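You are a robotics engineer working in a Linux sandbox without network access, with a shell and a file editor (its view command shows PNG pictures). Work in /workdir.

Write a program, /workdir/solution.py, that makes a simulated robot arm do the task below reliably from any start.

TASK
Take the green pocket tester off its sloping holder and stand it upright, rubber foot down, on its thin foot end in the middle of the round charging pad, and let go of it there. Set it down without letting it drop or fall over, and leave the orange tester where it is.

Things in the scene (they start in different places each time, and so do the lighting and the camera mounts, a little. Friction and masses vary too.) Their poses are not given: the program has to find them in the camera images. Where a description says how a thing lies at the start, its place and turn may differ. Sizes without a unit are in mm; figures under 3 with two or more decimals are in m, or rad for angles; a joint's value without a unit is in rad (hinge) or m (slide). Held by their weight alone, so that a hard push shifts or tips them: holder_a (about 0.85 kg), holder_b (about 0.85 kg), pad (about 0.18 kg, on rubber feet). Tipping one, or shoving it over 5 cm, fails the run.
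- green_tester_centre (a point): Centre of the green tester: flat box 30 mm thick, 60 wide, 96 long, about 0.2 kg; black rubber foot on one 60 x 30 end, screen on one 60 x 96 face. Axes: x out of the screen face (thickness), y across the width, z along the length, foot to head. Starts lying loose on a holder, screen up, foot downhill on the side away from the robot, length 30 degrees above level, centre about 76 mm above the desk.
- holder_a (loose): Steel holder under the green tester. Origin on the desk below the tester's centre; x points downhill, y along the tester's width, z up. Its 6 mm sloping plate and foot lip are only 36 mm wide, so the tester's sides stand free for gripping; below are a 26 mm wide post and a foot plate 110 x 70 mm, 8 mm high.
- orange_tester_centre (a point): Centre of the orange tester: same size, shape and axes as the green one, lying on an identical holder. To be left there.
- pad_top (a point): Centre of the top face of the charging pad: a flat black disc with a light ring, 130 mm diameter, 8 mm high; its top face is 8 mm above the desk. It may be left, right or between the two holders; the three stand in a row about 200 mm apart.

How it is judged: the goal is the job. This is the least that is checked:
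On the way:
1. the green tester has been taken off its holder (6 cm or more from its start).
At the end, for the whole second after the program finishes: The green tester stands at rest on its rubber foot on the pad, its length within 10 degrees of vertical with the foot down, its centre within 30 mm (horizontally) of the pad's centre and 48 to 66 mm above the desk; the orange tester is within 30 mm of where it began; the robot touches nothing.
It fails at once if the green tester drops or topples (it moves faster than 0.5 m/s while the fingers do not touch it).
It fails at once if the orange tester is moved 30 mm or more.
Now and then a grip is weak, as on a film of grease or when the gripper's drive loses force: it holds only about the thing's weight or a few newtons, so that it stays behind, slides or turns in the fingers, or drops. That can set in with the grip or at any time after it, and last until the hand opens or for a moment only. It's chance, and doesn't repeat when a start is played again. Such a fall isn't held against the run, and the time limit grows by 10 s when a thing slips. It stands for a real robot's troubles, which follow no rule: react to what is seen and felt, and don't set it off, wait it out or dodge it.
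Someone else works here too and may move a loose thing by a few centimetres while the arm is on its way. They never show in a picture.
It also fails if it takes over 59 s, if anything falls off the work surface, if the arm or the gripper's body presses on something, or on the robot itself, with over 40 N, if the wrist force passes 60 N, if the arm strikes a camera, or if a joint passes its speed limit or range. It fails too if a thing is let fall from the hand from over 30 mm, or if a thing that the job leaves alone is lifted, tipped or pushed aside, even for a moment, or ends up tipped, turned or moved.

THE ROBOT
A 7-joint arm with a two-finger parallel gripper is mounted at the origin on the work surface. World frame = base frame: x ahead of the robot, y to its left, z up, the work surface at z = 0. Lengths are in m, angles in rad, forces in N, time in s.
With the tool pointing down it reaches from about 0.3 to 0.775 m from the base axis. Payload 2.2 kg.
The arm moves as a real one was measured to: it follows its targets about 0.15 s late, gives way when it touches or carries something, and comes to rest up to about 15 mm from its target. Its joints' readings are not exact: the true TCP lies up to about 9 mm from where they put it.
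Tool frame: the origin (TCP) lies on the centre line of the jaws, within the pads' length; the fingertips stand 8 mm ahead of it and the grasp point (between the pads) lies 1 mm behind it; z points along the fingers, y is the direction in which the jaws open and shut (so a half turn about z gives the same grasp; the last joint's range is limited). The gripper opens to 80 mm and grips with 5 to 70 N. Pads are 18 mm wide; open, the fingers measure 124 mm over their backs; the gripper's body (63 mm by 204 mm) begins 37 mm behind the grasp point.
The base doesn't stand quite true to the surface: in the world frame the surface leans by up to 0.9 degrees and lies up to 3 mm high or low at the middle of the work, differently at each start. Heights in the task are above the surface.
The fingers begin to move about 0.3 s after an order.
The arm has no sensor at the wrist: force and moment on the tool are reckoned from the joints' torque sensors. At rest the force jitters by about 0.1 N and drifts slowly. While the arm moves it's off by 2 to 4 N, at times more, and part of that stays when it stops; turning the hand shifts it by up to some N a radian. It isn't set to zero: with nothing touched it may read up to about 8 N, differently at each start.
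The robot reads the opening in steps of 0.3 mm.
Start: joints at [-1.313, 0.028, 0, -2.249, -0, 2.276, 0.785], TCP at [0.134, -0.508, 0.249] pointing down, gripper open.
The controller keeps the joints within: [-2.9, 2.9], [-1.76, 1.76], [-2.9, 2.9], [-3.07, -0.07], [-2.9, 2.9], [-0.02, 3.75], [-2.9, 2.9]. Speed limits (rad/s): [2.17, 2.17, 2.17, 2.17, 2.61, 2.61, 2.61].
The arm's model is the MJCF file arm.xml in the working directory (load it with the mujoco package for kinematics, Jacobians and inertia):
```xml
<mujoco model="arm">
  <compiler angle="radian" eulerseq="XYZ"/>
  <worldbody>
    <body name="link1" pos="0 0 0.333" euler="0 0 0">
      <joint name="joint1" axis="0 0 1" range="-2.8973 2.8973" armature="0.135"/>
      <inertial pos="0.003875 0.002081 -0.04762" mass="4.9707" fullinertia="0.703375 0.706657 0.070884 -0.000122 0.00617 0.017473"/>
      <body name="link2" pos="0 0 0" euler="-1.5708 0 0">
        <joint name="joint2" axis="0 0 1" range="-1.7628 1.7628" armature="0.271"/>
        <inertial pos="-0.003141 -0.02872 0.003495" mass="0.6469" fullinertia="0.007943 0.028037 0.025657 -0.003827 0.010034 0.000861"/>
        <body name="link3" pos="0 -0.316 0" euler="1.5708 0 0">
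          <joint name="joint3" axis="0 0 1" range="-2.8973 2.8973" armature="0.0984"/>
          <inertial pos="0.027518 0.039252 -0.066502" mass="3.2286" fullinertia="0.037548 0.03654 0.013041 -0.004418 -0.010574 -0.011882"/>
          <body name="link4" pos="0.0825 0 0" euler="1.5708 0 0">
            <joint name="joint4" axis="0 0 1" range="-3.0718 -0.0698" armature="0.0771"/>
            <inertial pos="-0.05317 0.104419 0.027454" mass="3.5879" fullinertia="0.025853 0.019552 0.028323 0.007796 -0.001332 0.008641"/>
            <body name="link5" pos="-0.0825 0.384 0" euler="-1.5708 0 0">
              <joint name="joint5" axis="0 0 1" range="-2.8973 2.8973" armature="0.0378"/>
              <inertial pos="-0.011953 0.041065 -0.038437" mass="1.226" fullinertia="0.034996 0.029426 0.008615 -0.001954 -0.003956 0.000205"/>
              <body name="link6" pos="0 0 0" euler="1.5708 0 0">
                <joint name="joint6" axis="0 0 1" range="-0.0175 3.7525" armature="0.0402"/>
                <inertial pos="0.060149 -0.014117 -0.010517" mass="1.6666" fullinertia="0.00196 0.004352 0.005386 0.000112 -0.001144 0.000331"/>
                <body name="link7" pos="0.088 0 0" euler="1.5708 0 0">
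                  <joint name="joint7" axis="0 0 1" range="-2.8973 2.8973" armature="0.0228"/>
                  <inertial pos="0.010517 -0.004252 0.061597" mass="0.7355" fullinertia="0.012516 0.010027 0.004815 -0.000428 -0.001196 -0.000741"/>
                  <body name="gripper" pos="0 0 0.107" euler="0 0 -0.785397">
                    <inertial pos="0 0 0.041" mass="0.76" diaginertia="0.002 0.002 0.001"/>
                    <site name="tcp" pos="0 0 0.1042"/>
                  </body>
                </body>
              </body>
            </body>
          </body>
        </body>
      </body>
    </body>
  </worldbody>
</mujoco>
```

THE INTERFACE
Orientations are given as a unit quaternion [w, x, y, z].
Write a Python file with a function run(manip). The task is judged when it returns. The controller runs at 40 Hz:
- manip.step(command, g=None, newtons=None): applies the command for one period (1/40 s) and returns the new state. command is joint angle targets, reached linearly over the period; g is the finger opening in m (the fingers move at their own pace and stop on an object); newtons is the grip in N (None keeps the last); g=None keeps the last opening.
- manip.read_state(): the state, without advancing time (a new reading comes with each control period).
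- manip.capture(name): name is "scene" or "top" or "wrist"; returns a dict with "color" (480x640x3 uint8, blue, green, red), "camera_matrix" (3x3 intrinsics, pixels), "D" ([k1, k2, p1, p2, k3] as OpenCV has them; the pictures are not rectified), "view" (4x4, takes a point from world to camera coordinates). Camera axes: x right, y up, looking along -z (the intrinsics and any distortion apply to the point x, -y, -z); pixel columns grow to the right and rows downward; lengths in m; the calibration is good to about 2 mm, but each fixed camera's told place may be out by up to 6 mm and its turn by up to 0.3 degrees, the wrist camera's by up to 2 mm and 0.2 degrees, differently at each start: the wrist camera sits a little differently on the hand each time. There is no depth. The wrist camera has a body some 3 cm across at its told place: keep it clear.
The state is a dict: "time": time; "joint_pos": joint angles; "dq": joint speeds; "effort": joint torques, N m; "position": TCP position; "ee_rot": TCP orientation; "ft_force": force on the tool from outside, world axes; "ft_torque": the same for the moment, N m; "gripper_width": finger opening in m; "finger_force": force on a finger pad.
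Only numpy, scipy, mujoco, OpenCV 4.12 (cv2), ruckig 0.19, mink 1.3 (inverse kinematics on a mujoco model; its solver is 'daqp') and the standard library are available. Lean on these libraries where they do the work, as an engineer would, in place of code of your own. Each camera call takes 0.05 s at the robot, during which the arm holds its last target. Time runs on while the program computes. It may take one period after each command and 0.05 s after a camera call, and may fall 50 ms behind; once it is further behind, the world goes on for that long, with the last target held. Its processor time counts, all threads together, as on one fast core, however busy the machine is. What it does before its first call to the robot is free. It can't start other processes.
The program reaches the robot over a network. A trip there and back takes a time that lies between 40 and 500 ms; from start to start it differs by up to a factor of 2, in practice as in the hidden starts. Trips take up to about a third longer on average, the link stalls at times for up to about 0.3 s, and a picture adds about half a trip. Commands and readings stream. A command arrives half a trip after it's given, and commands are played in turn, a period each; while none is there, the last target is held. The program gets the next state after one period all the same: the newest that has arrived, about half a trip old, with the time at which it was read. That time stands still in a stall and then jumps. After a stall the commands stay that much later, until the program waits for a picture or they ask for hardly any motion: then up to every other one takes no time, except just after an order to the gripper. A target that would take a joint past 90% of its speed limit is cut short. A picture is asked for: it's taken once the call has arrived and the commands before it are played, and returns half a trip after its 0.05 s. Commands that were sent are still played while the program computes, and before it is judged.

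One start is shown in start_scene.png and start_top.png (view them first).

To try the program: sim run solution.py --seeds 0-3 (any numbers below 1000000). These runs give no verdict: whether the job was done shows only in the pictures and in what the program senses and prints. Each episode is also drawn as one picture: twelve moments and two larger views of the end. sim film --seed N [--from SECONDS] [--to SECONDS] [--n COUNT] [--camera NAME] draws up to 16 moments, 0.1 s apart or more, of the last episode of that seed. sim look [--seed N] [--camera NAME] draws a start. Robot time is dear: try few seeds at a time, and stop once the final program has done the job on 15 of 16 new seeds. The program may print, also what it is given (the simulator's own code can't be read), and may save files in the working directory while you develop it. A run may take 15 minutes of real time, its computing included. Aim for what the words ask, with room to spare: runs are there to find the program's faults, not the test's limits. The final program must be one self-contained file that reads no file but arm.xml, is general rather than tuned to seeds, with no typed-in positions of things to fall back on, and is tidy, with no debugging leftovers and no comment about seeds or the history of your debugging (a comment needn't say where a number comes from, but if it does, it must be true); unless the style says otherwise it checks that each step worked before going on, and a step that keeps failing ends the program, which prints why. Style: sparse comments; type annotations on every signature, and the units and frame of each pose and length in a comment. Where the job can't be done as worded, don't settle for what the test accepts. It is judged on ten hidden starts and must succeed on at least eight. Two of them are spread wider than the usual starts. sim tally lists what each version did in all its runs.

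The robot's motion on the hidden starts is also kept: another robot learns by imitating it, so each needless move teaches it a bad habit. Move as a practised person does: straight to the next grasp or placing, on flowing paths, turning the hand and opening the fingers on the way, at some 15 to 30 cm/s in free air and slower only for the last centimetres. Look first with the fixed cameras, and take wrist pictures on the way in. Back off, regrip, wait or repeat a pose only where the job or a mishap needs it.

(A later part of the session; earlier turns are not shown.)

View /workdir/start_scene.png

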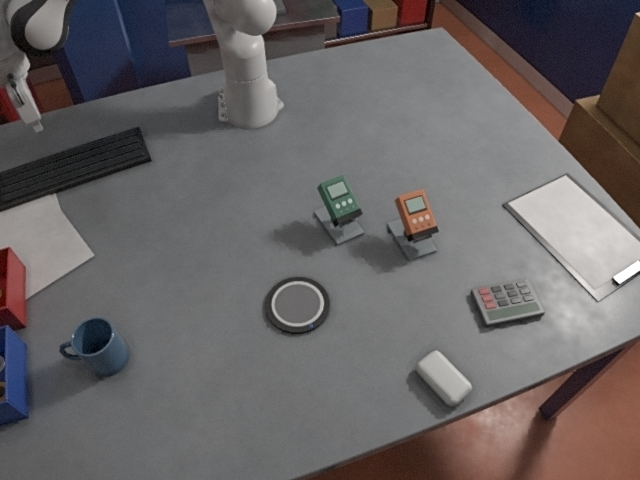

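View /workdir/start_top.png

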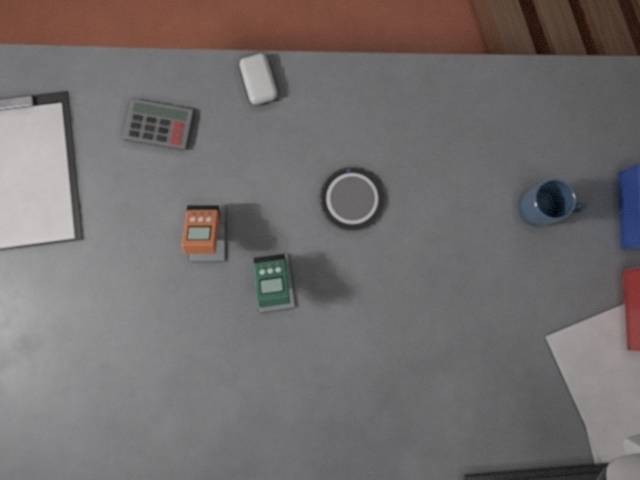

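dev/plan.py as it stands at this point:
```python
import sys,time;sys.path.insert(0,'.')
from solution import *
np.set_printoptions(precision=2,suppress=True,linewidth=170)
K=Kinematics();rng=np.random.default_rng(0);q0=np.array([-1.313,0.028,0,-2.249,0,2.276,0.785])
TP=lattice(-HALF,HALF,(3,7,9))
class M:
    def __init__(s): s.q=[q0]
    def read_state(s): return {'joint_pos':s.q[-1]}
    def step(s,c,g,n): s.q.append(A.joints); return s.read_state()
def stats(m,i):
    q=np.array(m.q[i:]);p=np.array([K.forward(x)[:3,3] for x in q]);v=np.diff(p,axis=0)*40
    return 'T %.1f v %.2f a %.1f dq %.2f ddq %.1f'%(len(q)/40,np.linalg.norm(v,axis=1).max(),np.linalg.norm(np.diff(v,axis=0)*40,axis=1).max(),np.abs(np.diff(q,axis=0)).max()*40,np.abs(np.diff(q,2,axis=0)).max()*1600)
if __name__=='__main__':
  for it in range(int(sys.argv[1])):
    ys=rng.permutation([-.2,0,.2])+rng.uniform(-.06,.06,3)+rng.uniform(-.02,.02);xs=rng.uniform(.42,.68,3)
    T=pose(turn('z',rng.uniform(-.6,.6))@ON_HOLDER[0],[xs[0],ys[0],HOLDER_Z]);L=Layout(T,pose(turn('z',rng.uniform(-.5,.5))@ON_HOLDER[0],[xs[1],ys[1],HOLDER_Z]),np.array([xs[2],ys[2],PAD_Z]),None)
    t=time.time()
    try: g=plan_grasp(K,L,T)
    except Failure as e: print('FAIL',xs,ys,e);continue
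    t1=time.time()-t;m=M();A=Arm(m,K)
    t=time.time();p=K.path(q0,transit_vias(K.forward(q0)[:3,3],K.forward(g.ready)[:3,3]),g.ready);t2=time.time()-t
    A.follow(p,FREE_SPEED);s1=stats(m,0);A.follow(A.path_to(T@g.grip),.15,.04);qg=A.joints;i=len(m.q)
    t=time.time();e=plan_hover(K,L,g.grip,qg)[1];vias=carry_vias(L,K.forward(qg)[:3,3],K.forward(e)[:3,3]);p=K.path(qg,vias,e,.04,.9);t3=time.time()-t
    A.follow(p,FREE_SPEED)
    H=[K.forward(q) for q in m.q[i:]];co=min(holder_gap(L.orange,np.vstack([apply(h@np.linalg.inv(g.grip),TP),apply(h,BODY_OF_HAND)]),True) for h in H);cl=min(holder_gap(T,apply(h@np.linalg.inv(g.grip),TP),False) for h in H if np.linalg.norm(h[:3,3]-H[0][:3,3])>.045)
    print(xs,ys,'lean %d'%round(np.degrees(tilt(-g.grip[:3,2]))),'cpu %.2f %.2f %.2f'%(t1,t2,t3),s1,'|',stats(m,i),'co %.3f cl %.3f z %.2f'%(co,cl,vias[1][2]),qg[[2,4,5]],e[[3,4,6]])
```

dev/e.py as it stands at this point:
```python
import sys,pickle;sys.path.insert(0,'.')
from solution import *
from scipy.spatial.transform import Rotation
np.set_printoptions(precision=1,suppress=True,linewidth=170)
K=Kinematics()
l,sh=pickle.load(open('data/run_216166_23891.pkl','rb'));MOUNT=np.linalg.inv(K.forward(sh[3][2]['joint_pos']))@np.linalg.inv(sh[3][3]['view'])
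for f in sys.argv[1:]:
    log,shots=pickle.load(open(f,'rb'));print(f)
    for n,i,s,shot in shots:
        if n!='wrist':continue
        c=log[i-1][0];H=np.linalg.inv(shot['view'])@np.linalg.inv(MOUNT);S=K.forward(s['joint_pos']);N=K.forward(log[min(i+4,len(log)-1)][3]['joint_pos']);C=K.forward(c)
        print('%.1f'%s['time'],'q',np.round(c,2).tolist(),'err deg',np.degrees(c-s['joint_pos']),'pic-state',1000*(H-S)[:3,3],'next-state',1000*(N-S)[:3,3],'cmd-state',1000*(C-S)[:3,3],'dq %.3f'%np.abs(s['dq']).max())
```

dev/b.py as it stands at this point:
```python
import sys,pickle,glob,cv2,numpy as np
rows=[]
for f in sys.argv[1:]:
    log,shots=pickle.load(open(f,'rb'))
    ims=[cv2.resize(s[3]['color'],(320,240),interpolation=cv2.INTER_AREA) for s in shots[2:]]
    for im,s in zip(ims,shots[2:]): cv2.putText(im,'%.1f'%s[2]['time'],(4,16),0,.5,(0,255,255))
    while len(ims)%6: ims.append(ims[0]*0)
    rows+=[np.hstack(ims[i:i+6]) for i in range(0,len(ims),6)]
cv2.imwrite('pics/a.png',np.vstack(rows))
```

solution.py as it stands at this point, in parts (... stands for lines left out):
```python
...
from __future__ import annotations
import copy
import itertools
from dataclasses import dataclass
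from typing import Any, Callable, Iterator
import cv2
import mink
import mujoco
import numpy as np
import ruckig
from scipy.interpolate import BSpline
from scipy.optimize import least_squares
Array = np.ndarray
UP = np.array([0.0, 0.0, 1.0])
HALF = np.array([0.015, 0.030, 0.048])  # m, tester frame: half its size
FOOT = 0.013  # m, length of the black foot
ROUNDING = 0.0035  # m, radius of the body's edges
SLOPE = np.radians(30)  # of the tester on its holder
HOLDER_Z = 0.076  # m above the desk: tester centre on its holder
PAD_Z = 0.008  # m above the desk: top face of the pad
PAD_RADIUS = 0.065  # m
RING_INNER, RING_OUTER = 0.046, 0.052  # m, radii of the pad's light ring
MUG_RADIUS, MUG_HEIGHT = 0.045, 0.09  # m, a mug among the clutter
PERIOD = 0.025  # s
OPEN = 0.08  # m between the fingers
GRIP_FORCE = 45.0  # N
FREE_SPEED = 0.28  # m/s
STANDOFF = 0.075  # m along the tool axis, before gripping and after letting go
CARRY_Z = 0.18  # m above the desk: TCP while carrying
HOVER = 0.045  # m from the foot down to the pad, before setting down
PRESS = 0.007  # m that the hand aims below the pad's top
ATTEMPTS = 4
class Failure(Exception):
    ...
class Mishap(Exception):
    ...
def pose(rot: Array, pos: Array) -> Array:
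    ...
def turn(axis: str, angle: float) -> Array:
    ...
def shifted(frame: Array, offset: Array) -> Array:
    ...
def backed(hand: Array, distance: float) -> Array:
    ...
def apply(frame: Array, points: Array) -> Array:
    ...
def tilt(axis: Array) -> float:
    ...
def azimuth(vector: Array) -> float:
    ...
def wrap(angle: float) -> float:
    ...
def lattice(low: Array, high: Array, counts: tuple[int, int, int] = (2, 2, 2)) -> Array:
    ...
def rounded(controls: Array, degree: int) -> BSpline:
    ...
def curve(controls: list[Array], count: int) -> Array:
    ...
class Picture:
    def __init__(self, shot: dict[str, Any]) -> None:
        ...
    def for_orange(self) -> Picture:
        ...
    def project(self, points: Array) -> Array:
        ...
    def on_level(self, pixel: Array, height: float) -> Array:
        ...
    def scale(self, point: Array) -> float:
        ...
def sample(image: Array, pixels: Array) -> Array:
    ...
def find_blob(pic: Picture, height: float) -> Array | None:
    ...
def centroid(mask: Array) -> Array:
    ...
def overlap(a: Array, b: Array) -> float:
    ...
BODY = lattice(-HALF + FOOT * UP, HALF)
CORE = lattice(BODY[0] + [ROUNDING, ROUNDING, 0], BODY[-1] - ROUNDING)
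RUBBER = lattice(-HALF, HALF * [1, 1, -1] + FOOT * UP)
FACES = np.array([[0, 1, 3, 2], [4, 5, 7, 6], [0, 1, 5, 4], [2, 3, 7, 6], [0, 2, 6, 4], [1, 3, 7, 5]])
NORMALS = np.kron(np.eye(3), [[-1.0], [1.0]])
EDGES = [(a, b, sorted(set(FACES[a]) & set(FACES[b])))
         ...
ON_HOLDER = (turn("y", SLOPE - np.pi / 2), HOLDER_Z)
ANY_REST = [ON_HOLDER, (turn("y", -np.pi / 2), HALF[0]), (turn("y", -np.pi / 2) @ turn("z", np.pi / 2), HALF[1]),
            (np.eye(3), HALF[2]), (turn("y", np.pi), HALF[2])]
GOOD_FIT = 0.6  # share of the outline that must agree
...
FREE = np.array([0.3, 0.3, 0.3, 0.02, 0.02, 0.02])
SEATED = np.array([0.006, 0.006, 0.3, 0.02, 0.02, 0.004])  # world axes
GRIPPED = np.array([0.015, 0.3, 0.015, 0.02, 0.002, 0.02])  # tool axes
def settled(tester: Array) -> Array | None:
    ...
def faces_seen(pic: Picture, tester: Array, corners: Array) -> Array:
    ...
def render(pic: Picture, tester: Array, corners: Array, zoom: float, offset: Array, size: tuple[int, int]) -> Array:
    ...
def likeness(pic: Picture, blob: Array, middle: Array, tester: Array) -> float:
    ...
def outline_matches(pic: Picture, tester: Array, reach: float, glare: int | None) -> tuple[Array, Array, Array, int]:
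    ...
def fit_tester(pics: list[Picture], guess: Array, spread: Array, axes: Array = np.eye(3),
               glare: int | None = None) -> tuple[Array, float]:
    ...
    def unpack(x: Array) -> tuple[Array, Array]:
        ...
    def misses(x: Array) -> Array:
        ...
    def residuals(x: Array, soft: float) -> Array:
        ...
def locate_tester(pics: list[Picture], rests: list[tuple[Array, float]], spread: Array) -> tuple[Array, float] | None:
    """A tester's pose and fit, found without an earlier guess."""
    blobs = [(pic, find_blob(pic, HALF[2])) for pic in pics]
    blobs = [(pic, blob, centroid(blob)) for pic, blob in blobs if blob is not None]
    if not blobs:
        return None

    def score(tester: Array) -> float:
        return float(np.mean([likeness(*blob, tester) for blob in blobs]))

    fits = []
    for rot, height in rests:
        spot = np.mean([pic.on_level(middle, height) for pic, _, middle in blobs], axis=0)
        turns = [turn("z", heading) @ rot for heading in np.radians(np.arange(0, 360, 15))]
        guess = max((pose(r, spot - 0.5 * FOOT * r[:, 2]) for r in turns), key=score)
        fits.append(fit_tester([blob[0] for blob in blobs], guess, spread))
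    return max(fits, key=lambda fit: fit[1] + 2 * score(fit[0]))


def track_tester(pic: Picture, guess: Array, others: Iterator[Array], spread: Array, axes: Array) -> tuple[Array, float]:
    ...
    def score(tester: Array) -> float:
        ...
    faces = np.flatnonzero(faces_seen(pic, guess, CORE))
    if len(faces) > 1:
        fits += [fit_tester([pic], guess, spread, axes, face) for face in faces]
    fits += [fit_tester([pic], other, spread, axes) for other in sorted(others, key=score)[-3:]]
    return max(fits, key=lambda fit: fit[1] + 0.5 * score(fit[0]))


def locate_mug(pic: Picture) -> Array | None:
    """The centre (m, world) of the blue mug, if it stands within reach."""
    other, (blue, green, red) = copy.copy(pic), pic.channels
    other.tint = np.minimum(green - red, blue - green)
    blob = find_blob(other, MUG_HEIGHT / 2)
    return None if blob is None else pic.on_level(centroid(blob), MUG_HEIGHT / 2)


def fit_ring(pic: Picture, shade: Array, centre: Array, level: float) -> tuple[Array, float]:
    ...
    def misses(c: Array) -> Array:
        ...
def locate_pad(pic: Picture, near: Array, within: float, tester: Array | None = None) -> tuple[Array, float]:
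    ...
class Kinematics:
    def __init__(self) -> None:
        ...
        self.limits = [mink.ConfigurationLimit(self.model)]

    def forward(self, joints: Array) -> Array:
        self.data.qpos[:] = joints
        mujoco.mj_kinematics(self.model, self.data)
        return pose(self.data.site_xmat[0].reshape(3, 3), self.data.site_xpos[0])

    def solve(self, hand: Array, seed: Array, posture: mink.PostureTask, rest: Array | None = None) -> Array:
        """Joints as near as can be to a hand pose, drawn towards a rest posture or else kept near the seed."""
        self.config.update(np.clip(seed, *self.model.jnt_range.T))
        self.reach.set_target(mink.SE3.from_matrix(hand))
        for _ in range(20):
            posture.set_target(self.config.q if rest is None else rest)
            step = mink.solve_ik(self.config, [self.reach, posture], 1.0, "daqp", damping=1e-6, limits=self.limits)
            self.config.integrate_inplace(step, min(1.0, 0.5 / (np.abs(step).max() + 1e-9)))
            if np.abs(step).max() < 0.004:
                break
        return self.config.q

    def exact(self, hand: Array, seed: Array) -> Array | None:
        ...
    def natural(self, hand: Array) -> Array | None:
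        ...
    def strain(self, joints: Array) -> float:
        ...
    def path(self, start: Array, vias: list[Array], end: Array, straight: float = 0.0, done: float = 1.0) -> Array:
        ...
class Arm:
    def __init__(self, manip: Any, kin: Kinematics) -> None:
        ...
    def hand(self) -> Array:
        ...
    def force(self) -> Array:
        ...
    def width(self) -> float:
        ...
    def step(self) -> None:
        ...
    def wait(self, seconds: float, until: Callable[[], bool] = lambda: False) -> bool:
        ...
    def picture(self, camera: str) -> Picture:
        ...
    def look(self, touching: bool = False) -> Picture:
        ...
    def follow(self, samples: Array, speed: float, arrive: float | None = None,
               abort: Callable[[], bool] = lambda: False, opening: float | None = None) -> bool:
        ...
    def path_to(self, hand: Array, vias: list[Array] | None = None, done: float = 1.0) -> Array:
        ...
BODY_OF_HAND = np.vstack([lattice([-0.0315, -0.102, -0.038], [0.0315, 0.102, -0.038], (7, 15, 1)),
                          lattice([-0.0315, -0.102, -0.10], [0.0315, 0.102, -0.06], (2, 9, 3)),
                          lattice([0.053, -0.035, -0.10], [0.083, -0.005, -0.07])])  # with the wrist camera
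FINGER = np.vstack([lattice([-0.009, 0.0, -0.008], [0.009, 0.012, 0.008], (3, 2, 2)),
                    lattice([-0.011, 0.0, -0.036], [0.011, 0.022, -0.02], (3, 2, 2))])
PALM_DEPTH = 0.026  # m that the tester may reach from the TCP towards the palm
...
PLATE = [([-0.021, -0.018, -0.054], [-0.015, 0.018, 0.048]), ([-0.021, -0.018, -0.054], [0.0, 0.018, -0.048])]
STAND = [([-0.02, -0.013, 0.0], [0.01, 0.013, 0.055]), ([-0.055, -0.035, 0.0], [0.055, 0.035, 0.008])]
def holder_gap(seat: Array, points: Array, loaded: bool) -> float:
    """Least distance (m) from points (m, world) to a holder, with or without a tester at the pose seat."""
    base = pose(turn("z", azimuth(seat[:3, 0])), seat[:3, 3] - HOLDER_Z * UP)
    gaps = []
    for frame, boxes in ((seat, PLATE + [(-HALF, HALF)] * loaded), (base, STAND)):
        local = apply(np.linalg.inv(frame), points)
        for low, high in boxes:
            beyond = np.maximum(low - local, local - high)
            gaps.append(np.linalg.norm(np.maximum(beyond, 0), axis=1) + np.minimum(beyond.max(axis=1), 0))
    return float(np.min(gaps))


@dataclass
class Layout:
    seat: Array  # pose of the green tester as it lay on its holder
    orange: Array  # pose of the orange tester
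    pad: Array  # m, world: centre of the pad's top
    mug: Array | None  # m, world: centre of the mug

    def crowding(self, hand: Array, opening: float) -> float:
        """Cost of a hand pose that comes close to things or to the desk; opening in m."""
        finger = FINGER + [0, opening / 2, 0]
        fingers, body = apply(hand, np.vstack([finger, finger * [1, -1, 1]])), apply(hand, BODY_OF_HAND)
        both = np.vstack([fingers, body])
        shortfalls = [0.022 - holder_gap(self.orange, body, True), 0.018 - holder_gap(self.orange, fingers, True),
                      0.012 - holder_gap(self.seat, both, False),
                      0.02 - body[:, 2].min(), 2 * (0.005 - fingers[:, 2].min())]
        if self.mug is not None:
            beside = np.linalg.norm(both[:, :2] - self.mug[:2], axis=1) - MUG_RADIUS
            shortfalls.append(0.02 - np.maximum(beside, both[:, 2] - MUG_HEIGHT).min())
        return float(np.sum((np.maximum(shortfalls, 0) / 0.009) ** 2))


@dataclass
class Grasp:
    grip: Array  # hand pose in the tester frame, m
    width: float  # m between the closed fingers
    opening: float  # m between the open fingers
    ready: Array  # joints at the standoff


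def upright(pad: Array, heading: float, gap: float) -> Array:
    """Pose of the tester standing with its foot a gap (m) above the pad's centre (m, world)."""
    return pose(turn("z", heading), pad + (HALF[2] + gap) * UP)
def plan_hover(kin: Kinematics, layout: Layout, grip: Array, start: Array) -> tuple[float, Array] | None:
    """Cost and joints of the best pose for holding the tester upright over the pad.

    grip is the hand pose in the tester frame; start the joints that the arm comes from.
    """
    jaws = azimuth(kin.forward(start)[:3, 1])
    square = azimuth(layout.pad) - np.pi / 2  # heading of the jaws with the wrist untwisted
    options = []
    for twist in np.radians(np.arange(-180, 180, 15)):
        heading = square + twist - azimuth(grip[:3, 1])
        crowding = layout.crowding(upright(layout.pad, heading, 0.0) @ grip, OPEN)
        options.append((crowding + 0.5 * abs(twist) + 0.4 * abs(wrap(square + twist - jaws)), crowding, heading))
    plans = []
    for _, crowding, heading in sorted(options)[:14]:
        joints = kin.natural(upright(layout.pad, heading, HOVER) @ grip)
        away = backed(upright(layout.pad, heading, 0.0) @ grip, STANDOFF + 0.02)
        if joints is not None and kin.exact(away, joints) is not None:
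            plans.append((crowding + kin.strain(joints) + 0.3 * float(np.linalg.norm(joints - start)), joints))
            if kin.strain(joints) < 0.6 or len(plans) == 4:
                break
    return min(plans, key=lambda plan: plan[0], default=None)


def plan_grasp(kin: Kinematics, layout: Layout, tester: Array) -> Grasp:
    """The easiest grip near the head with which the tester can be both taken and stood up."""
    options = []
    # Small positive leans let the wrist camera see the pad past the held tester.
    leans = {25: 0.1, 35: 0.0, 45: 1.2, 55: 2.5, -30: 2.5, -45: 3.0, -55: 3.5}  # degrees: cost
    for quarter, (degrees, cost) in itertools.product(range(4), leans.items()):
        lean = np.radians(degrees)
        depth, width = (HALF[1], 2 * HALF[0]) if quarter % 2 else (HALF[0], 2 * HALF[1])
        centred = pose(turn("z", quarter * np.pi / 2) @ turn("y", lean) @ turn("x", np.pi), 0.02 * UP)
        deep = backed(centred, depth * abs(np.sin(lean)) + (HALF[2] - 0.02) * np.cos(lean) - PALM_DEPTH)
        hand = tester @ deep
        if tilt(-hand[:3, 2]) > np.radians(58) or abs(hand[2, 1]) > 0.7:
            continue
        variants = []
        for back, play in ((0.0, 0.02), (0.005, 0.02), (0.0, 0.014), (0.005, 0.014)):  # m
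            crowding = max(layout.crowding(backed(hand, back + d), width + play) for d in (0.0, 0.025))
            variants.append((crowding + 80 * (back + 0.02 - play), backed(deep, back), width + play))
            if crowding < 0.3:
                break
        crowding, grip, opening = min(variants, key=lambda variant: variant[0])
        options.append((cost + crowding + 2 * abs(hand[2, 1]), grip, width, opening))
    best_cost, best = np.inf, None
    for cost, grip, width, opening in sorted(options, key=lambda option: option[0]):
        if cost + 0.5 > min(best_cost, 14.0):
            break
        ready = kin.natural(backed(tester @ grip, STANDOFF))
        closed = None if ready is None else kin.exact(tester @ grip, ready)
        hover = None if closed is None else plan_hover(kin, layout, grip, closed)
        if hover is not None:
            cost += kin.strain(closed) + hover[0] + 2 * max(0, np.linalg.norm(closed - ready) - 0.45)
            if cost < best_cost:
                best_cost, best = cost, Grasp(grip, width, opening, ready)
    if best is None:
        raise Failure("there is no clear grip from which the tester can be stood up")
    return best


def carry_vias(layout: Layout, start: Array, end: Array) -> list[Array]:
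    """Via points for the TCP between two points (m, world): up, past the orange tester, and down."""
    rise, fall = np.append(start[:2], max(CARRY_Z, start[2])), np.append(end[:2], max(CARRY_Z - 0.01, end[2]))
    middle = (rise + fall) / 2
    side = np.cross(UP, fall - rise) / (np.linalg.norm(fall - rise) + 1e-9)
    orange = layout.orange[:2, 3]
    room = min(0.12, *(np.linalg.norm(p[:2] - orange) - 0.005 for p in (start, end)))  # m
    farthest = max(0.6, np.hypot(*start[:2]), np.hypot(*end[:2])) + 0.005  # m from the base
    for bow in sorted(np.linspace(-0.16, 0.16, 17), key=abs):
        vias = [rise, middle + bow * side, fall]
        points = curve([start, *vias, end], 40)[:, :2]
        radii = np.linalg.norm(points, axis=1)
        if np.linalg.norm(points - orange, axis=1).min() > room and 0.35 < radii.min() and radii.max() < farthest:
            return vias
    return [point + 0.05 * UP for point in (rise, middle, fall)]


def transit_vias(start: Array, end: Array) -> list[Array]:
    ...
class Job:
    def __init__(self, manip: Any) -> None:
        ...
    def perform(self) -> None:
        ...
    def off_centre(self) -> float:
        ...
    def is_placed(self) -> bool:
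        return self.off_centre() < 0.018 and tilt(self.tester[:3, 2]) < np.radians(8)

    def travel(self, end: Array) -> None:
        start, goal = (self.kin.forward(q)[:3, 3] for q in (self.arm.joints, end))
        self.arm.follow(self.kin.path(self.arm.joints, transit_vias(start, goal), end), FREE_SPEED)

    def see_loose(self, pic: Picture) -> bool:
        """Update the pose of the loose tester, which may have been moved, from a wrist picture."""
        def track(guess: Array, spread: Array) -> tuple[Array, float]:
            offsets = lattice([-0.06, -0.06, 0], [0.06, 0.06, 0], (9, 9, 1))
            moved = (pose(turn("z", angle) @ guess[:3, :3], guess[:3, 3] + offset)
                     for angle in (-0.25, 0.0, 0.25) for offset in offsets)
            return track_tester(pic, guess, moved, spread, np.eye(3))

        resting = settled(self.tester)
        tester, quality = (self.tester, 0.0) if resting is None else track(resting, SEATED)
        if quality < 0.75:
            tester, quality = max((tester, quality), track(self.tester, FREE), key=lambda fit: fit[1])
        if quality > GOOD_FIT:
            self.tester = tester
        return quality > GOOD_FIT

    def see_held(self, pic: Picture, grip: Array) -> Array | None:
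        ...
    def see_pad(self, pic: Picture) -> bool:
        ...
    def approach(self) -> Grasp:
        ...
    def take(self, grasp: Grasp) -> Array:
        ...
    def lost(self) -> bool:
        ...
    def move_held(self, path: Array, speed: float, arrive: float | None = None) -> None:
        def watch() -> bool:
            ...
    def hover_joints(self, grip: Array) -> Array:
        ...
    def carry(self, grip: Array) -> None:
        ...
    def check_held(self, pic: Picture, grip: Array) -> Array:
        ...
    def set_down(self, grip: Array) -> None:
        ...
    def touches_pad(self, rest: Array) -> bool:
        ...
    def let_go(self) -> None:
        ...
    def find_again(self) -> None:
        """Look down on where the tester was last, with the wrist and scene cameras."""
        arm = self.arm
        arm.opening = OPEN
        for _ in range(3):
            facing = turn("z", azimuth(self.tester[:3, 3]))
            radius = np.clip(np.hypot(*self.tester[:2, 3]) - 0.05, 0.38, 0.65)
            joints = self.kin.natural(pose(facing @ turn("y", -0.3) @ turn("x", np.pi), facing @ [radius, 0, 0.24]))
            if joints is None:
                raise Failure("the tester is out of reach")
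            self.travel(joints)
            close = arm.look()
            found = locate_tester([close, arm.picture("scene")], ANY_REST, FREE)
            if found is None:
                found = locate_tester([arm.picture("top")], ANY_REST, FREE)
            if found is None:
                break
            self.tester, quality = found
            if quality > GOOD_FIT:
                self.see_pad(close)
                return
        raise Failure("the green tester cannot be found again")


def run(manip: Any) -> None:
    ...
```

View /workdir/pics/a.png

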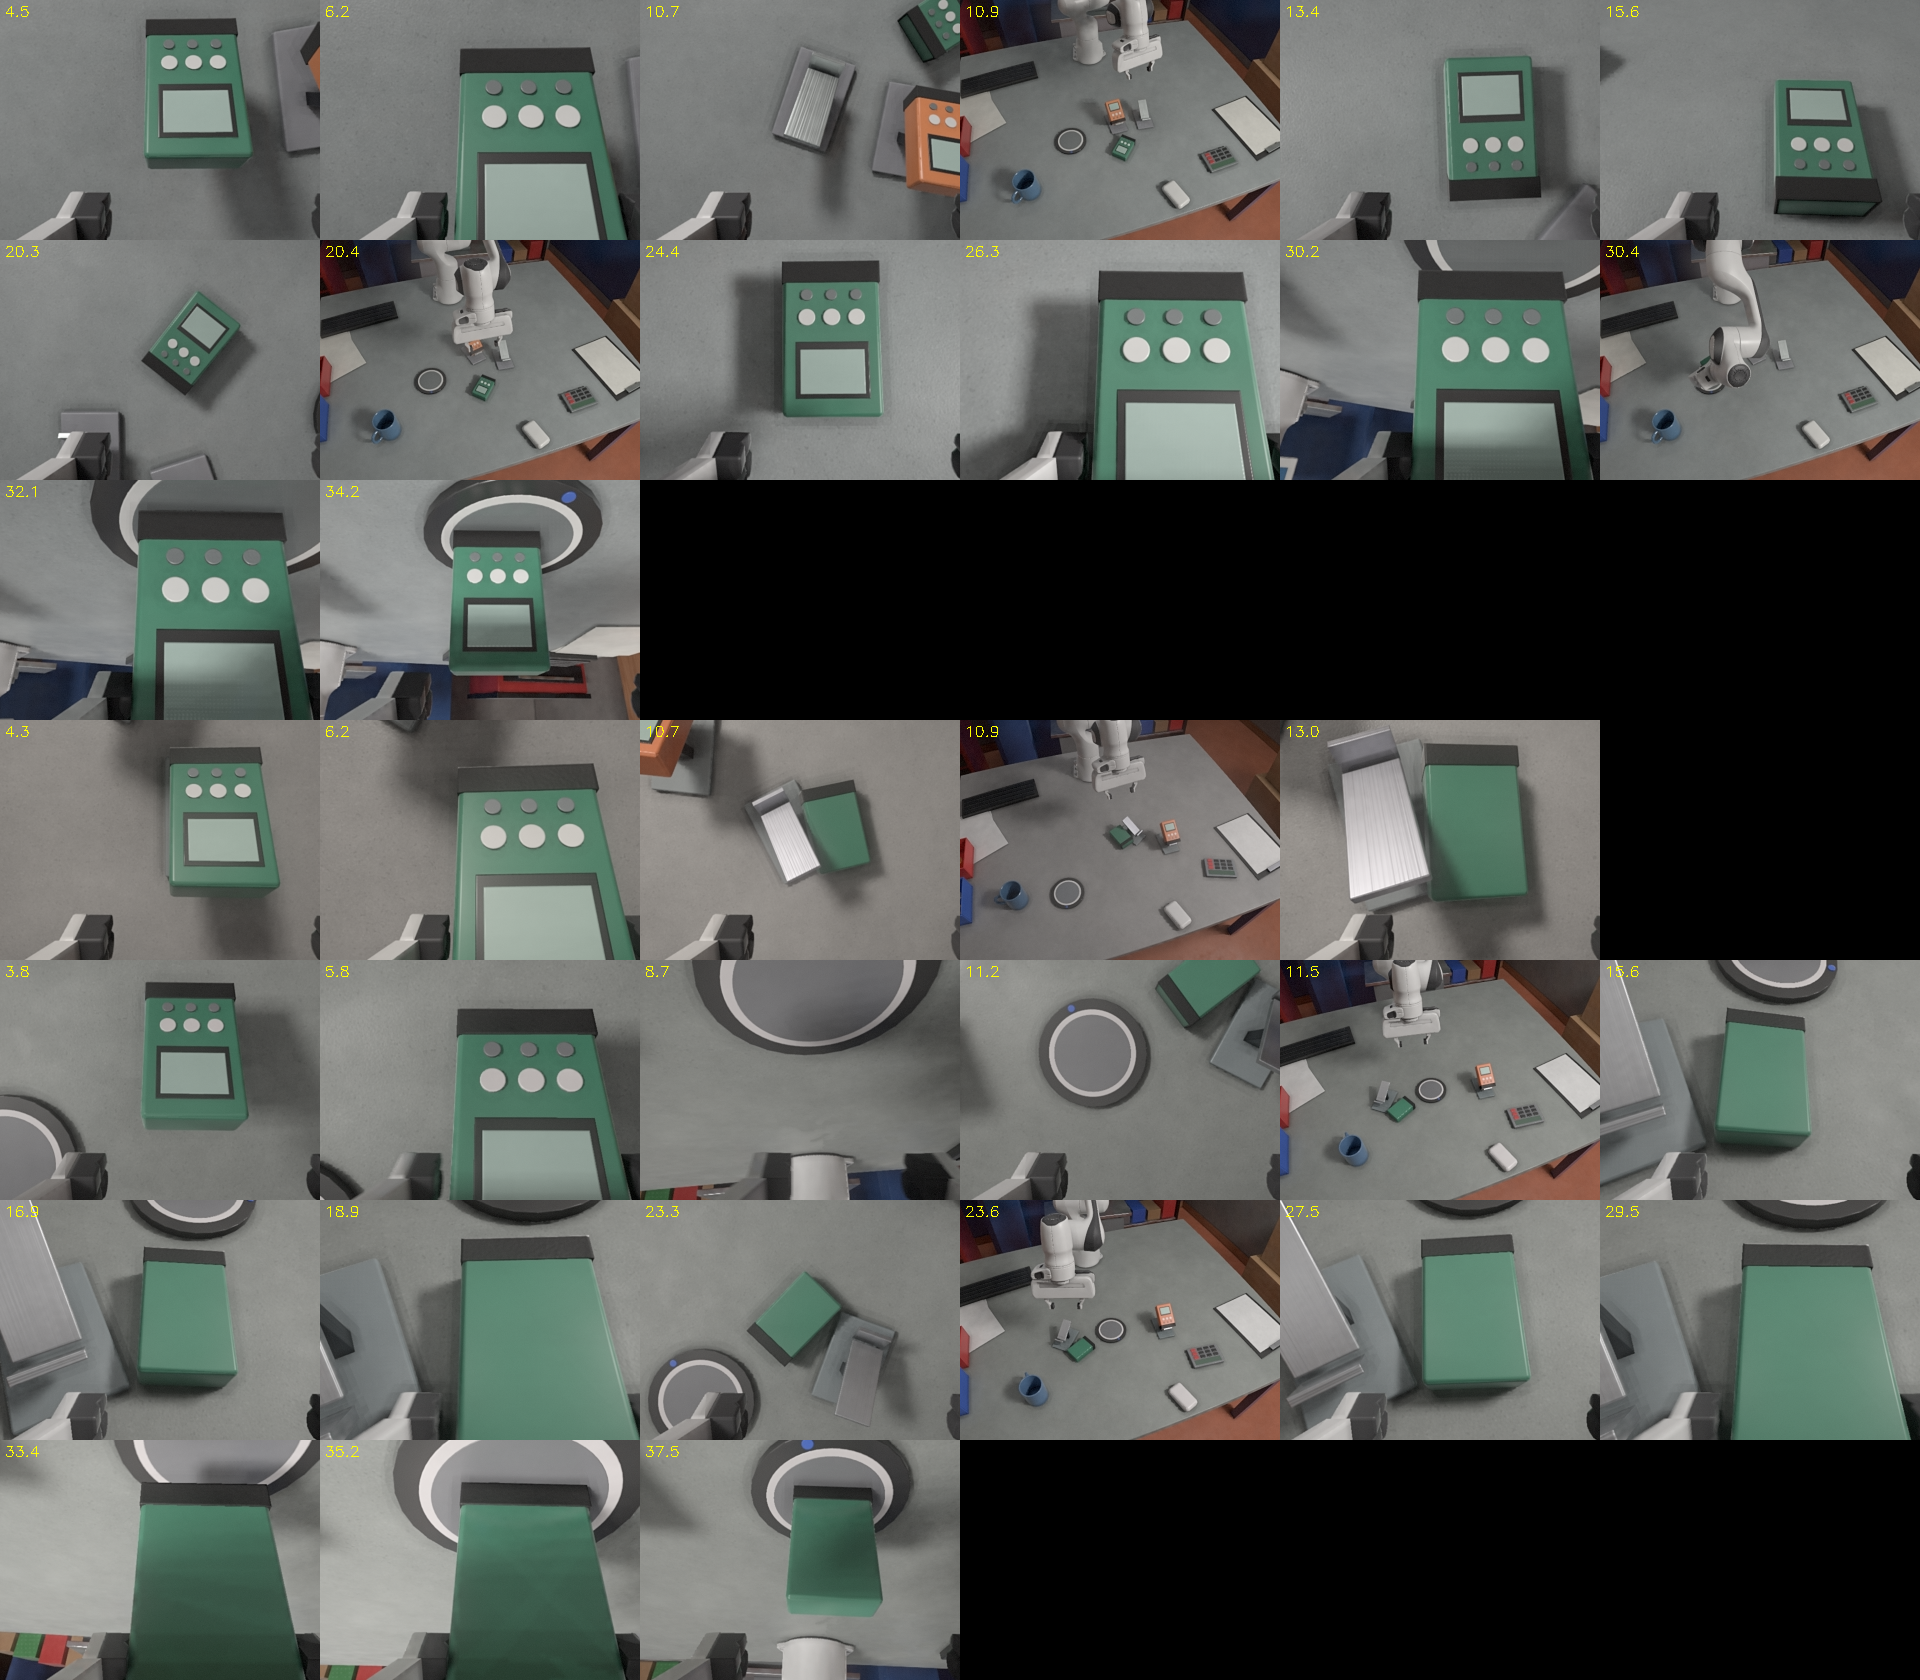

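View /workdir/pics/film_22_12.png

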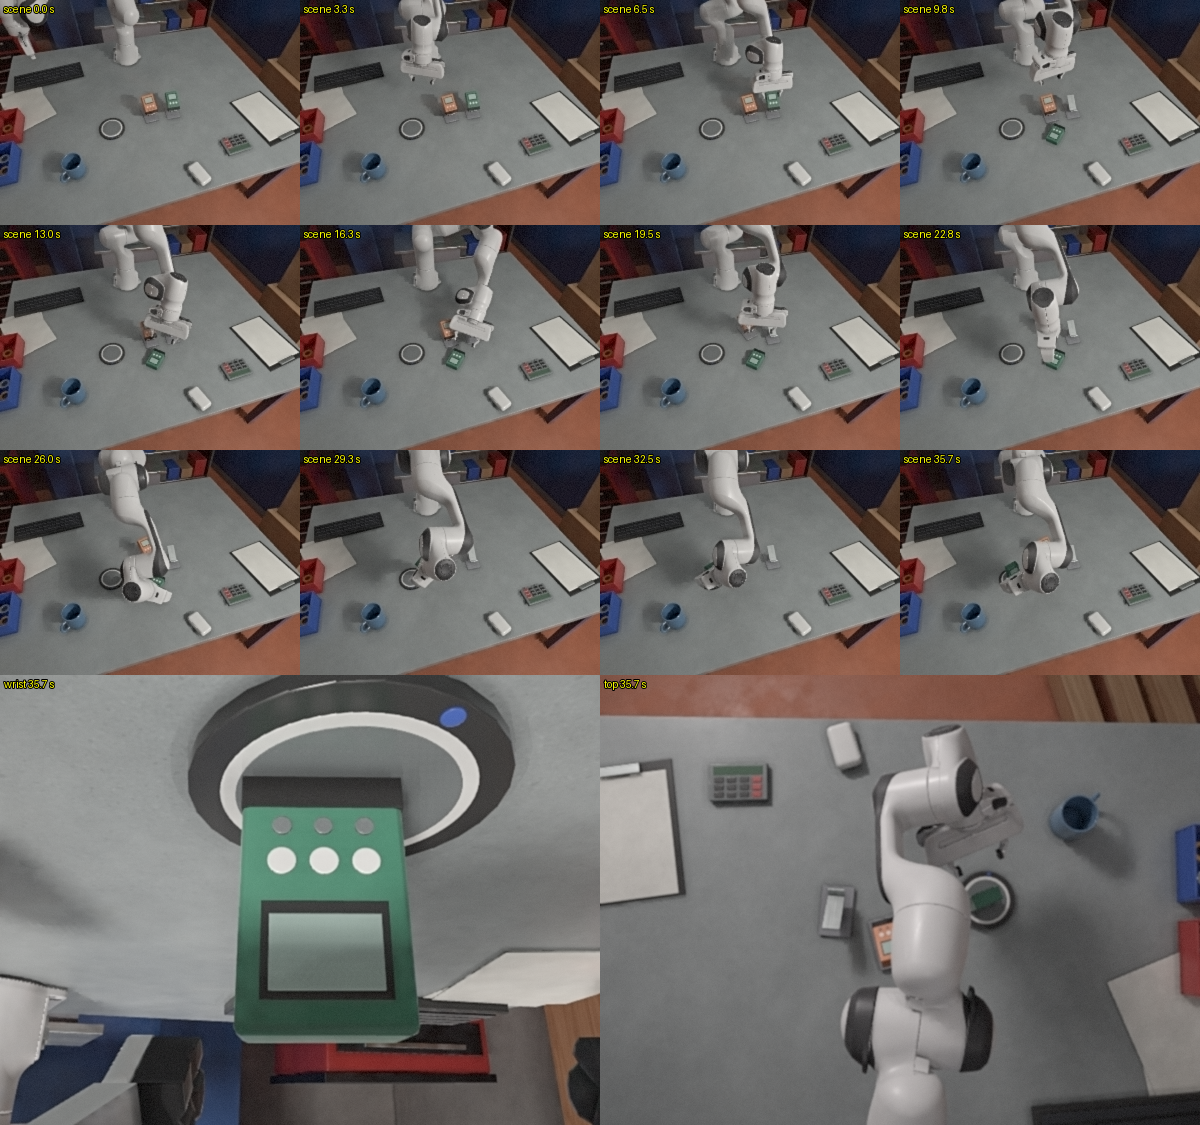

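```bash
cd /workdir; python - <<'E'
s=open('solution.py').read()
def rep(a,b):
    global s
    assert s.count(a)>=1,a
    s=s.replace(a,b)
def between(a,b,new):
    global s
    i=s.index(a);j=s.index(b,i);s=s[:i]+new+s[j:]
rep("def locate_mug(",'''def foot_checked(pic: Picture, tester: Array) -> Array:
    """The pose of a lying tester, turned end for end if the dark foot shows at the other end."""
    def shade(candidate: Array) -> float:
        top = (NORMALS @ candidate[2, :3]).argmax()
        band = RUBBER[FACES[top]].mean(axis=0) + lattice(-0.003 * np.ones(3), 0.003 * np.ones(3), (3, 3, 3))
        return float(np.median(sample(pic.grey, pic.project(apply(candidate, band))[None])))

    swapped = tester @ pose(turn("x", np.pi), FOOT * UP)
    return swapped if abs(tester[2, 2]) < 0.25 and shade(swapped) < 0.7 * shade(tester) else tester


def locate_mug(''')
rep('''    blobs = [(pic, blob, centroid(blob)) for pic, blob in blobs if blob is not None]
''','''    blobs = [(pic, blob, centroid(blob)) for pic, blob in blobs
             if blob is not None and blob[2:-2, 2:-2].sum() == blob.sum()]  # not cut by the picture's edge
''')
rep('''    def solve(self, hand''','''    def wrist(self, joints: Array) -> list[tuple[Array, float]]:
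        """Spheres round the wrist and the end of the forearm: centre (m, world) and radius (m)."""
        self.forward(joints)
        elbow, bend, roll, flange = (self.data.body(name).xpos.copy() for name in ("link4", "link6", "link7", "gripper"))
        return [(0.75 * bend + 0.25 * elbow, 0.08), (bend, 0.08), (roll, 0.06), (flange, 0.05)]

    def solve(self, hand''')
between("    mug: Array | None  # m","@dataclass\nclass Grasp",'''    mug: Array | None  # m, world: centre of the mug
    desk: float = 0.0  # m, world: height of the desk under the green tester

    def mug_gap(self, points: Array) -> float:
        """Least distance (m) from points (m, world) to the mug."""
        if self.mug is None:
            return np.inf
        beside = np.linalg.norm(points[:, :2] - self.mug[:2], axis=1) - MUG_RADIUS
        return float(np.maximum(beside, points[:, 2] - MUG_HEIGHT).min())

    def crowding(self, hand: Array, opening: float) -> float:
        """Cost of a hand pose that comes close to things or to the desk; opening in m."""
        finger = FINGER + [0, opening / 2, 0]
        fingers, body = apply(hand, np.vstack([finger, finger * [1, -1, 1]])), apply(hand, BODY_OF_HAND)
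        both = np.vstack([fingers, body])
        shortfalls = [0.022 - holder_gap(self.orange, body, True), 0.018 - holder_gap(self.orange, fingers, True),
                      0.012 - holder_gap(self.seat, both, False), 0.02 - self.mug_gap(both),
                      0.02 + self.desk - body[:, 2].min(), 2 * (0.005 + self.desk - fingers[:, 2].min())]
        return float(np.sum((np.maximum(shortfalls, 0) / 0.009) ** 2))

    def clears(self, spheres: list[tuple[Array, float]]) -> bool:
        """Whether spheres (centre in m, world; radius in m) stay off the things and the desk."""
        return all(min(holder_gap(self.orange, centre[None], True), holder_gap(self.seat, centre[None], False),
                       self.mug_gap(centre[None]), centre[2]) > radius + 0.005 for centre, radius in spheres)


''')
rep('''        if joints is not None and kin.exact(away, joints) is not None:
            plans''','''        if joints is None or kin.exact(away, joints) is None:
            continue
        if layout.clears([(centre - HOVER * UP, radius) for centre, radius in kin.wrist(joints)]):
            plans''')
rep('''        hover = None if closed is None else plan_hover(kin, layout, grip, closed)
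''','''        if closed is None or not layout.clears(kin.wrist(closed) + kin.wrist(ready)):
            continue
        hover = plan_hover(kin, layout, grip, closed)
''')
rep('''        if quality > GOOD_FIT:
            self.tester = tester
        return quality > GOOD_FIT
''','''        if quality > GOOD_FIT:
            self.note_loose(foot_checked(pic, tester))
        return quality > GOOD_FIT
''')
rep("    def see_loose(",'''    def note_loose(self, tester: Array) -> None:
        self.tester = tester
        lowest = apply(tester, lattice(-HALF, HALF))[:, 2].min()
        self.layout.desk = min(lowest, 0.005) if lowest < 0.02 else 0.0

    def see_loose(''')
between("            self.tester, quality = found","        raise Failure(\"the green tester cannot",'''            aimed_at = self.tester[:2, 3]
            self.note_loose(foot_checked(close, found[0]))
            if found[1] > GOOD_FIT and np.linalg.norm(self.tester[:2, 3] - aimed_at) < 0.09:
                self.see_pad(close)
                return
''')
rep('''    middle = (rise + fall) / 2
''','''    lift, middle = start + 0.03 * UP, (rise + fall) / 2
''')
rep("vias = [rise, middle + bow * side, fall]","vias = [lift, rise, middle + bow * side, fall]")
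rep("return [point + 0.05 * UP for point in (rise, middle, fall)]","return [lift, *(point + 0.05 * UP for point in (rise, middle, fall))]")
rep("max(CARRY_Z, start[2])), np.append","max(CARRY_Z, start[2] + 0.05)), np.append")
open('solution.py','w').write(s)
s=open('dev/plan.py').read().replace("vias[1][2]","vias[2][2]");open('dev/plan.py','w').write(s)
E
cat > dev/syn.py <<'E'
import sys,pickle,glob,time;sys.path.insert(0,'.')
from solution import *
np.set_printoptions(precision=1,suppress=True,linewidth=170)
K=Kinematics();log,sh=pickle.load(open('data/run_216166_23891.pkl','rb'));shot=dict(sh[3][3]);MOUNT=Picture(shot).view@K.forward(sh[3][2]['joint_pos'])
J=Job.__new__(Job);J.mount=MOUNT;rng=np.random.default_rng(0)
grip=backed(pose(turn('y',.61)@turn('x',np.pi),.02*UP),.0055);H=upright(np.array([.55,0,.008]),0,.045)@grip
shot['view']=np.diag([1,-1,-1,1])@MOUNT@np.linalg.inv(H);ims=[]
for ang in(-70,-60,-45,-30,-15,10,25,40):
  for sl in(0,.012,.022):
    T=H@pose(turn('y',np.radians(ang)),np.zeros(3))@np.linalg.inv(grip)@pose(np.eye(3),[0,0,-sl])
    p=Picture(shot);im=np.full((480,640,3),125,np.uint8)
    parts=[(RUBBER,lambda f:(35,35,35)),(BODY,lambda f:(60+5*f,90+8*f,40+3*f))]
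    for C,col in parts:
        px=p.project(apply(T,C*.985))
        for f in np.flatnonzero(faces_seen(p,T,C)): cv2.fillConvexPoly(im,(px[FACES[f]]*8).astype(np.int32),tuple(int(c) for c in col(f)),cv2.LINE_AA,3)
    im=np.clip(cv2.GaussianBlur(im,(0,0),1.5)+rng.normal(0,2,im.shape),0,255).astype(np.uint8)
    t=time.time();g=J.see_held(Picture({**shot,'color':im}),grip);t=time.time()-t
    true=np.linalg.inv(T)@H
    print(ang,sl,'lean %.0f'%np.degrees(np.arctan2(-true[0,2],-true[2,2])),None if g is None else (1000*(J.tester-T)[:3,3],round(np.degrees(np.arccos(min(1,J.tester[:3,2]@T[:3,2]))),1)),'%.2f'%t);ims.append(cv2.resize(im,(240,180)))
cv2.imwrite('pics/a.png',np.vstack([np.hstack(ims[i:i+6]) for i in range(0,24,6)]))
E
OMP_NUM_THREADS=1 python dev/syn.py;  OMP_NUM_THREADS=1 python dev/plan.py 60 | cut -c1-170 | awk 'NR%4==0 || /FAIL/'
python - <<'E'
import pickle
log,sh=pickle.load(open('/workdir/data/run_217881_3627.pkl','rb'))
for c,g,n,s in log:
    if 18.8<s['time']<20.2 and int(s['time']*40)%4==0: print(round(s['time'],2),s['position'].round(3),round(s['gripper_width'],4),round(s['finger_force'],1),s['ft_force'].round(1),g,n)
E
```

View /workdir/pics/a.png

```text
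-70 0 lean -35 (array([-0.3, -0. ,  0.6]), np.float64(0.8)) 0.23
-70 0.012 lean -35 (array([ 0.8, -0.2,  0.9]), np.float64(0.7)) 0.18
-70 0.022 lean -35 (array([ 0.6, -0.2,  1.6]), np.float64(1.6)) 0.18
-60 0 lean -25 (array([2.3, 0.3, 0.8]), np.float64(0.8)) 0.22
-60 0.012 lean -25 (array([1.3, 0.1, 0.3]), np.float64(0.6)) 0.20
-60 0.022 lean -25 (array([1.3, 0.1, 0.2]), np.float64(0.6)) 0.21
-45 0 lean -10 (array([5.2, 0. , 3.3]), np.float64(0.4)) 0.22
-45 0.012 lean -10 (array([ 1.7, -0. ,  0.4]), np.float64(1.1)) 0.21
-45 0.022 lean -10 (array([ 1.6, -0. ,  0.3]), np.float64(1.1)) 0.26
-30 0 lean 5 (array([ 3.7, -0. ,  2.8]), np.float64(0.1)) 0.21
-30 0.012 lean 5 (array([ 1.6, -0.2,  0.7]), np.float64(1.1)) 0.21
-30 0.022 lean 5 (array([ 1.6, -0.2,  0.6]), np.float64(1.3)) 0.04
-15 0 lean 20 (array([ 2.6, -0.1,  2.6]), np.float64(0.1)) 0.03
-15 0.012 lean 20 (array([ 1.7, -0.2,  1.4]), np.float64(0.9)) 0.03
-15 0.022 lean 20 (array([ 1.7, -0.2,  1.3]), np.float64(1.0)) 0.03
10 0 lean 45 (array([ 1.6, -0.1,  2.2]), np.float64(0.3)) 0.03
10 0.012 lean 45 (array([ 1.5, -0.1,  2.4]), np.float64(0.1)) 0.03
10 0.022 lean 45 (array([ 0.5, -0.5, -0.2]), np.float64(2.2)) 0.20
25 0 lean 60 (array([ 1.3, -0.1,  2.1]), np.float64(0.3)) 0.03
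25 0.012 lean 60 (array([ 1.2, -0.1,  2.3]), np.float64(0.0)) 0.25
25 0.022 lean 60 (array([ 0.5, -0.5,  0.4]), np.float64(2.1)) 0.23
40 0 lean 75 (array([ 1.1, -0.1,  1.9]), np.float64(0.4)) 0.03
40 0.012 lean 75 (array([ 0.9, -0.1,  2.1]), np.float64(0.3)) 0.26
40 0.022 lean 75 (array([ 1.7, -0.1,  1. ]), np.float64(0.2)) 0.22
[0.65 0.66 0.51] [ 0.03  0.2  -0.22] lean 35 cpu 0.04 0.01 0.04 T 3.3 v 0.28 a 1.6 dq 0.59 ddq 2.6 | T 2.4 v 0.26 a 1.3 dq 1.09 ddq 6.5 co 0.057 cl 0.037 z 0.17 [0.04 0.0
[0.68 0.67 0.54] [ 0.06 -0.2   0.2 ] lean 35 cpu 0.05 0.01 0.03 T 3.4 v 0.28 a 1.7 dq 0.54 ddq 3.3 | T 2.2 v 0.22 a 1.3 dq 1.14 ddq 7.3 co 0.107 cl 0.035 z 0.17 [0.15 0.3
[0.44 0.64 0.44] [ 0.16  0.05 -0.18] lean 45 cpu 0.10 0.01 0.04 T 3.4 v 0.28 a 1.4 dq 0.74 ddq 2.9 | T 2.6 v 0.25 a 1.6 dq 1.07 ddq 5.9 co 0.103 cl 0.036 z 0.17 [-0.09 -0
[0.45 0.64 0.44] [ 0.24 -0.21  0.04] lean 45 cpu 0.09 0.01 0.04 T 3.7 v 0.28 a 1.4 dq 0.73 ddq 2.5 | T 2.3 v 0.21 a 1.1 dq 1.14 ddq 5.5 co 0.158 cl 0.035 z 0.17 [-0.1  -0
[0.62 0.67 0.57] [-0.07 -0.16  0.19] lean 35 cpu 0.08 0.01 0.04 T 3.0 v 0.28 a 1.6 dq 0.66 ddq 2.8 | T 2.4 v 0.23 a 1.3 dq 1.12 ddq 6.6 co 0.015 cl 0.036 z 0.17 [-0.13 -0
[0.63 0.55 0.68] [ 0.22 -0.26 -0.  ] lean 35 cpu 0.18 0.02 0.09 T 3.9 v 0.28 a 1.8 dq 0.70 ddq 2.9 | T 2.4 v 0.23 a 1.4 dq 0.99 ddq 4.7 co 0.141 cl 0.037 z 0.17 [-0.17 -0
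[0.67 0.67 0.55] [ 0.24  0.05 -0.16] lean 35 cpu 0.05 0.01 0.04 T 3.9 v 0.28 a 1.8 dq 0.62 ddq 3.3 | T 2.7 v 0.27 a 2.5 dq 0.88 ddq 5.0 co 0.025 cl 0.028 z 0.17 [-0.02 -0
[0.47 0.64 0.57] [ 0.2  -0.25  0.02] lean 45 cpu 0.10 0.01 0.05 T 3.5 v 0.28 a 1.5 dq 0.72 ddq 2.2 | T 2.4 v 0.21 a 1.0 dq 1.14 ddq 5.8 co 0.141 cl 0.034 z 0.17 [-0.11 -0
[0.54 0.49 0.44] [-0.02  0.17 -0.16] lean 35 cpu 0.09 0.01 0.04 T 3.0 v 0.28 a 1.6 dq 0.75 ddq 2.6 | T 2.5 v 0.20 a 0.9 dq 1.10 ddq 5.8 co 0.060 cl 0.037 z 0.17 [-0.16 -1
[0.42 0.5  0.68] [-0.03  0.15 -0.16] lean 55 cpu 0.47 0.01 0.16 T 2.7 v 0.27 a 1.4 dq 0.72 ddq 3.2 | T 2.8 v 0.22 a 1.3 dq 0.99 ddq 5.8 co 0.050 cl 0.034 z 0.17 [-0.   -0
[0.56 0.64 0.55] [ 0.23 -0.03 -0.14] lean 35 cpu 0.08 0.01 0.04 T 3.8 v 0.28 a 1.6 dq 0.69 ddq 2.5 | T 2.8 v 0.25 a 2.0 dq 0.92 ddq 4.0 co 0.036 cl 0.038 z 0.17 [-0.24 -0
[0.59 0.6  0.57] [-0.02 -0.2   0.2 ] lean 35 cpu 0.09 0.01 0.04 T 3.0 v 0.28 a 1.2 dq 0.68 ddq 2.0 | T 2.4 v 0.21 a 1.2 dq 1.15 ddq 6.5 co 0.054 cl 0.034 z 0.17 [-0.18 -0
[0.53 0.62 0.58] [-0.24  0.19 -0.06] lean 35 cpu 0.09 0.01 0.05 T 2.4 v 0.27 a 1.3 dq 0.81 ddq 2.4 | T 2.4 v 0.21 a 1.0 dq 1.14 ddq 6.3 co 0.127 cl 0.034 z 0.17 [0.32 0.7
[0.56 0.46 0.63] [-0.26 -0.06  0.14] lean 35 cpu 0.11 0.01 0.07 T 2.4 v 0.28 a 1.3 dq 0.69 ddq 2.2 | T 2.6 v 0.26 a 2.0 dq 0.98 ddq 5.5 co 0.076 cl 0.037 z 0.17 [-0.18 -0
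[0.45 0.59 0.42] [ 0.22 -0.18  0.03] lean 45 cpu 0.14 0.01 0.04 T 3.6 v 0.28 a 1.5 dq 0.74 ddq 2.4 | T 2.4 v 0.21 a 1.0 dq 1.12 ddq 5.7 co 0.102 cl 0.035 z 0.17 [-0.07 -0
18.92 [ 0.583 -0.203  0.016] 0.0599 44.8 [ 0.4 -5.9  3.1] 0.0 45.0
19.0 [ 0.583 -0.203  0.016] 0.0599 25.3 [-0.9 -6.6  3.4] 0.0 45.0
19.12 [ 0.583 -0.203  0.016] 0.0599 5.8 [ 0.1 -5.7  2.8] 0.0 45.0
19.21 [ 0.583 -0.203  0.016] 0.0599 5.7 [ 0.1 -5.7  2.6] 0.0 45.0
19.31 [ 0.583 -0.203  0.016] 0.0599 5.7 [-0.8 -4.8  0.8] 0.0 45.0
19.31 [ 0.583 -0.203  0.016] 0.0599 5.7 [-0.8 -4.8  0.8] 0.0 45.0
19.4 [ 0.583 -0.203  0.017] 0.0599 5.7 [-2.  -2.6 -0.8] 0.0 45.0
19.5 [ 0.584 -0.204  0.024] 0.0599 5.7 [-2.5 -2.9 -2.5] 0.0 45.0
19.61 [ 0.588 -0.205  0.041] 0.0564 0.0 [-2.3 -3.5 -2.8] 0.0 45.0
19.71 [ 0.59  -0.204  0.065] 0.0363 0.0 [-1.2 -4.5  0.2] 0.0 45.0
19.8 [ 0.59  -0.202  0.086] 0.018 0.0 [-2.4 -3.6  0.2] 0.0 45.0
19.82 [ 0.59  -0.201  0.089] 0.0149 0.0 [-2.  -3.1 -1. ] 0.0 45.0
19.92 [ 0.588 -0.198  0.103] 0.0021 0.0 [-1.4 -3.7 -1.1] 0.0 45.0
20.01 [ 0.587 -0.196  0.111] 0.0003 0.0 [-1.2 -4.5 -0.8] 0.0 45.0
20.1 [ 0.585 -0.194  0.117] 0.0003 0.0 [-1.7 -2.4 -1.7] 0.0 45.0
20.12 [ 0.585 -0.193  0.118] 0.0003 0.0 [-2.2 -4.3 -1.3] 0.0 45.0
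```

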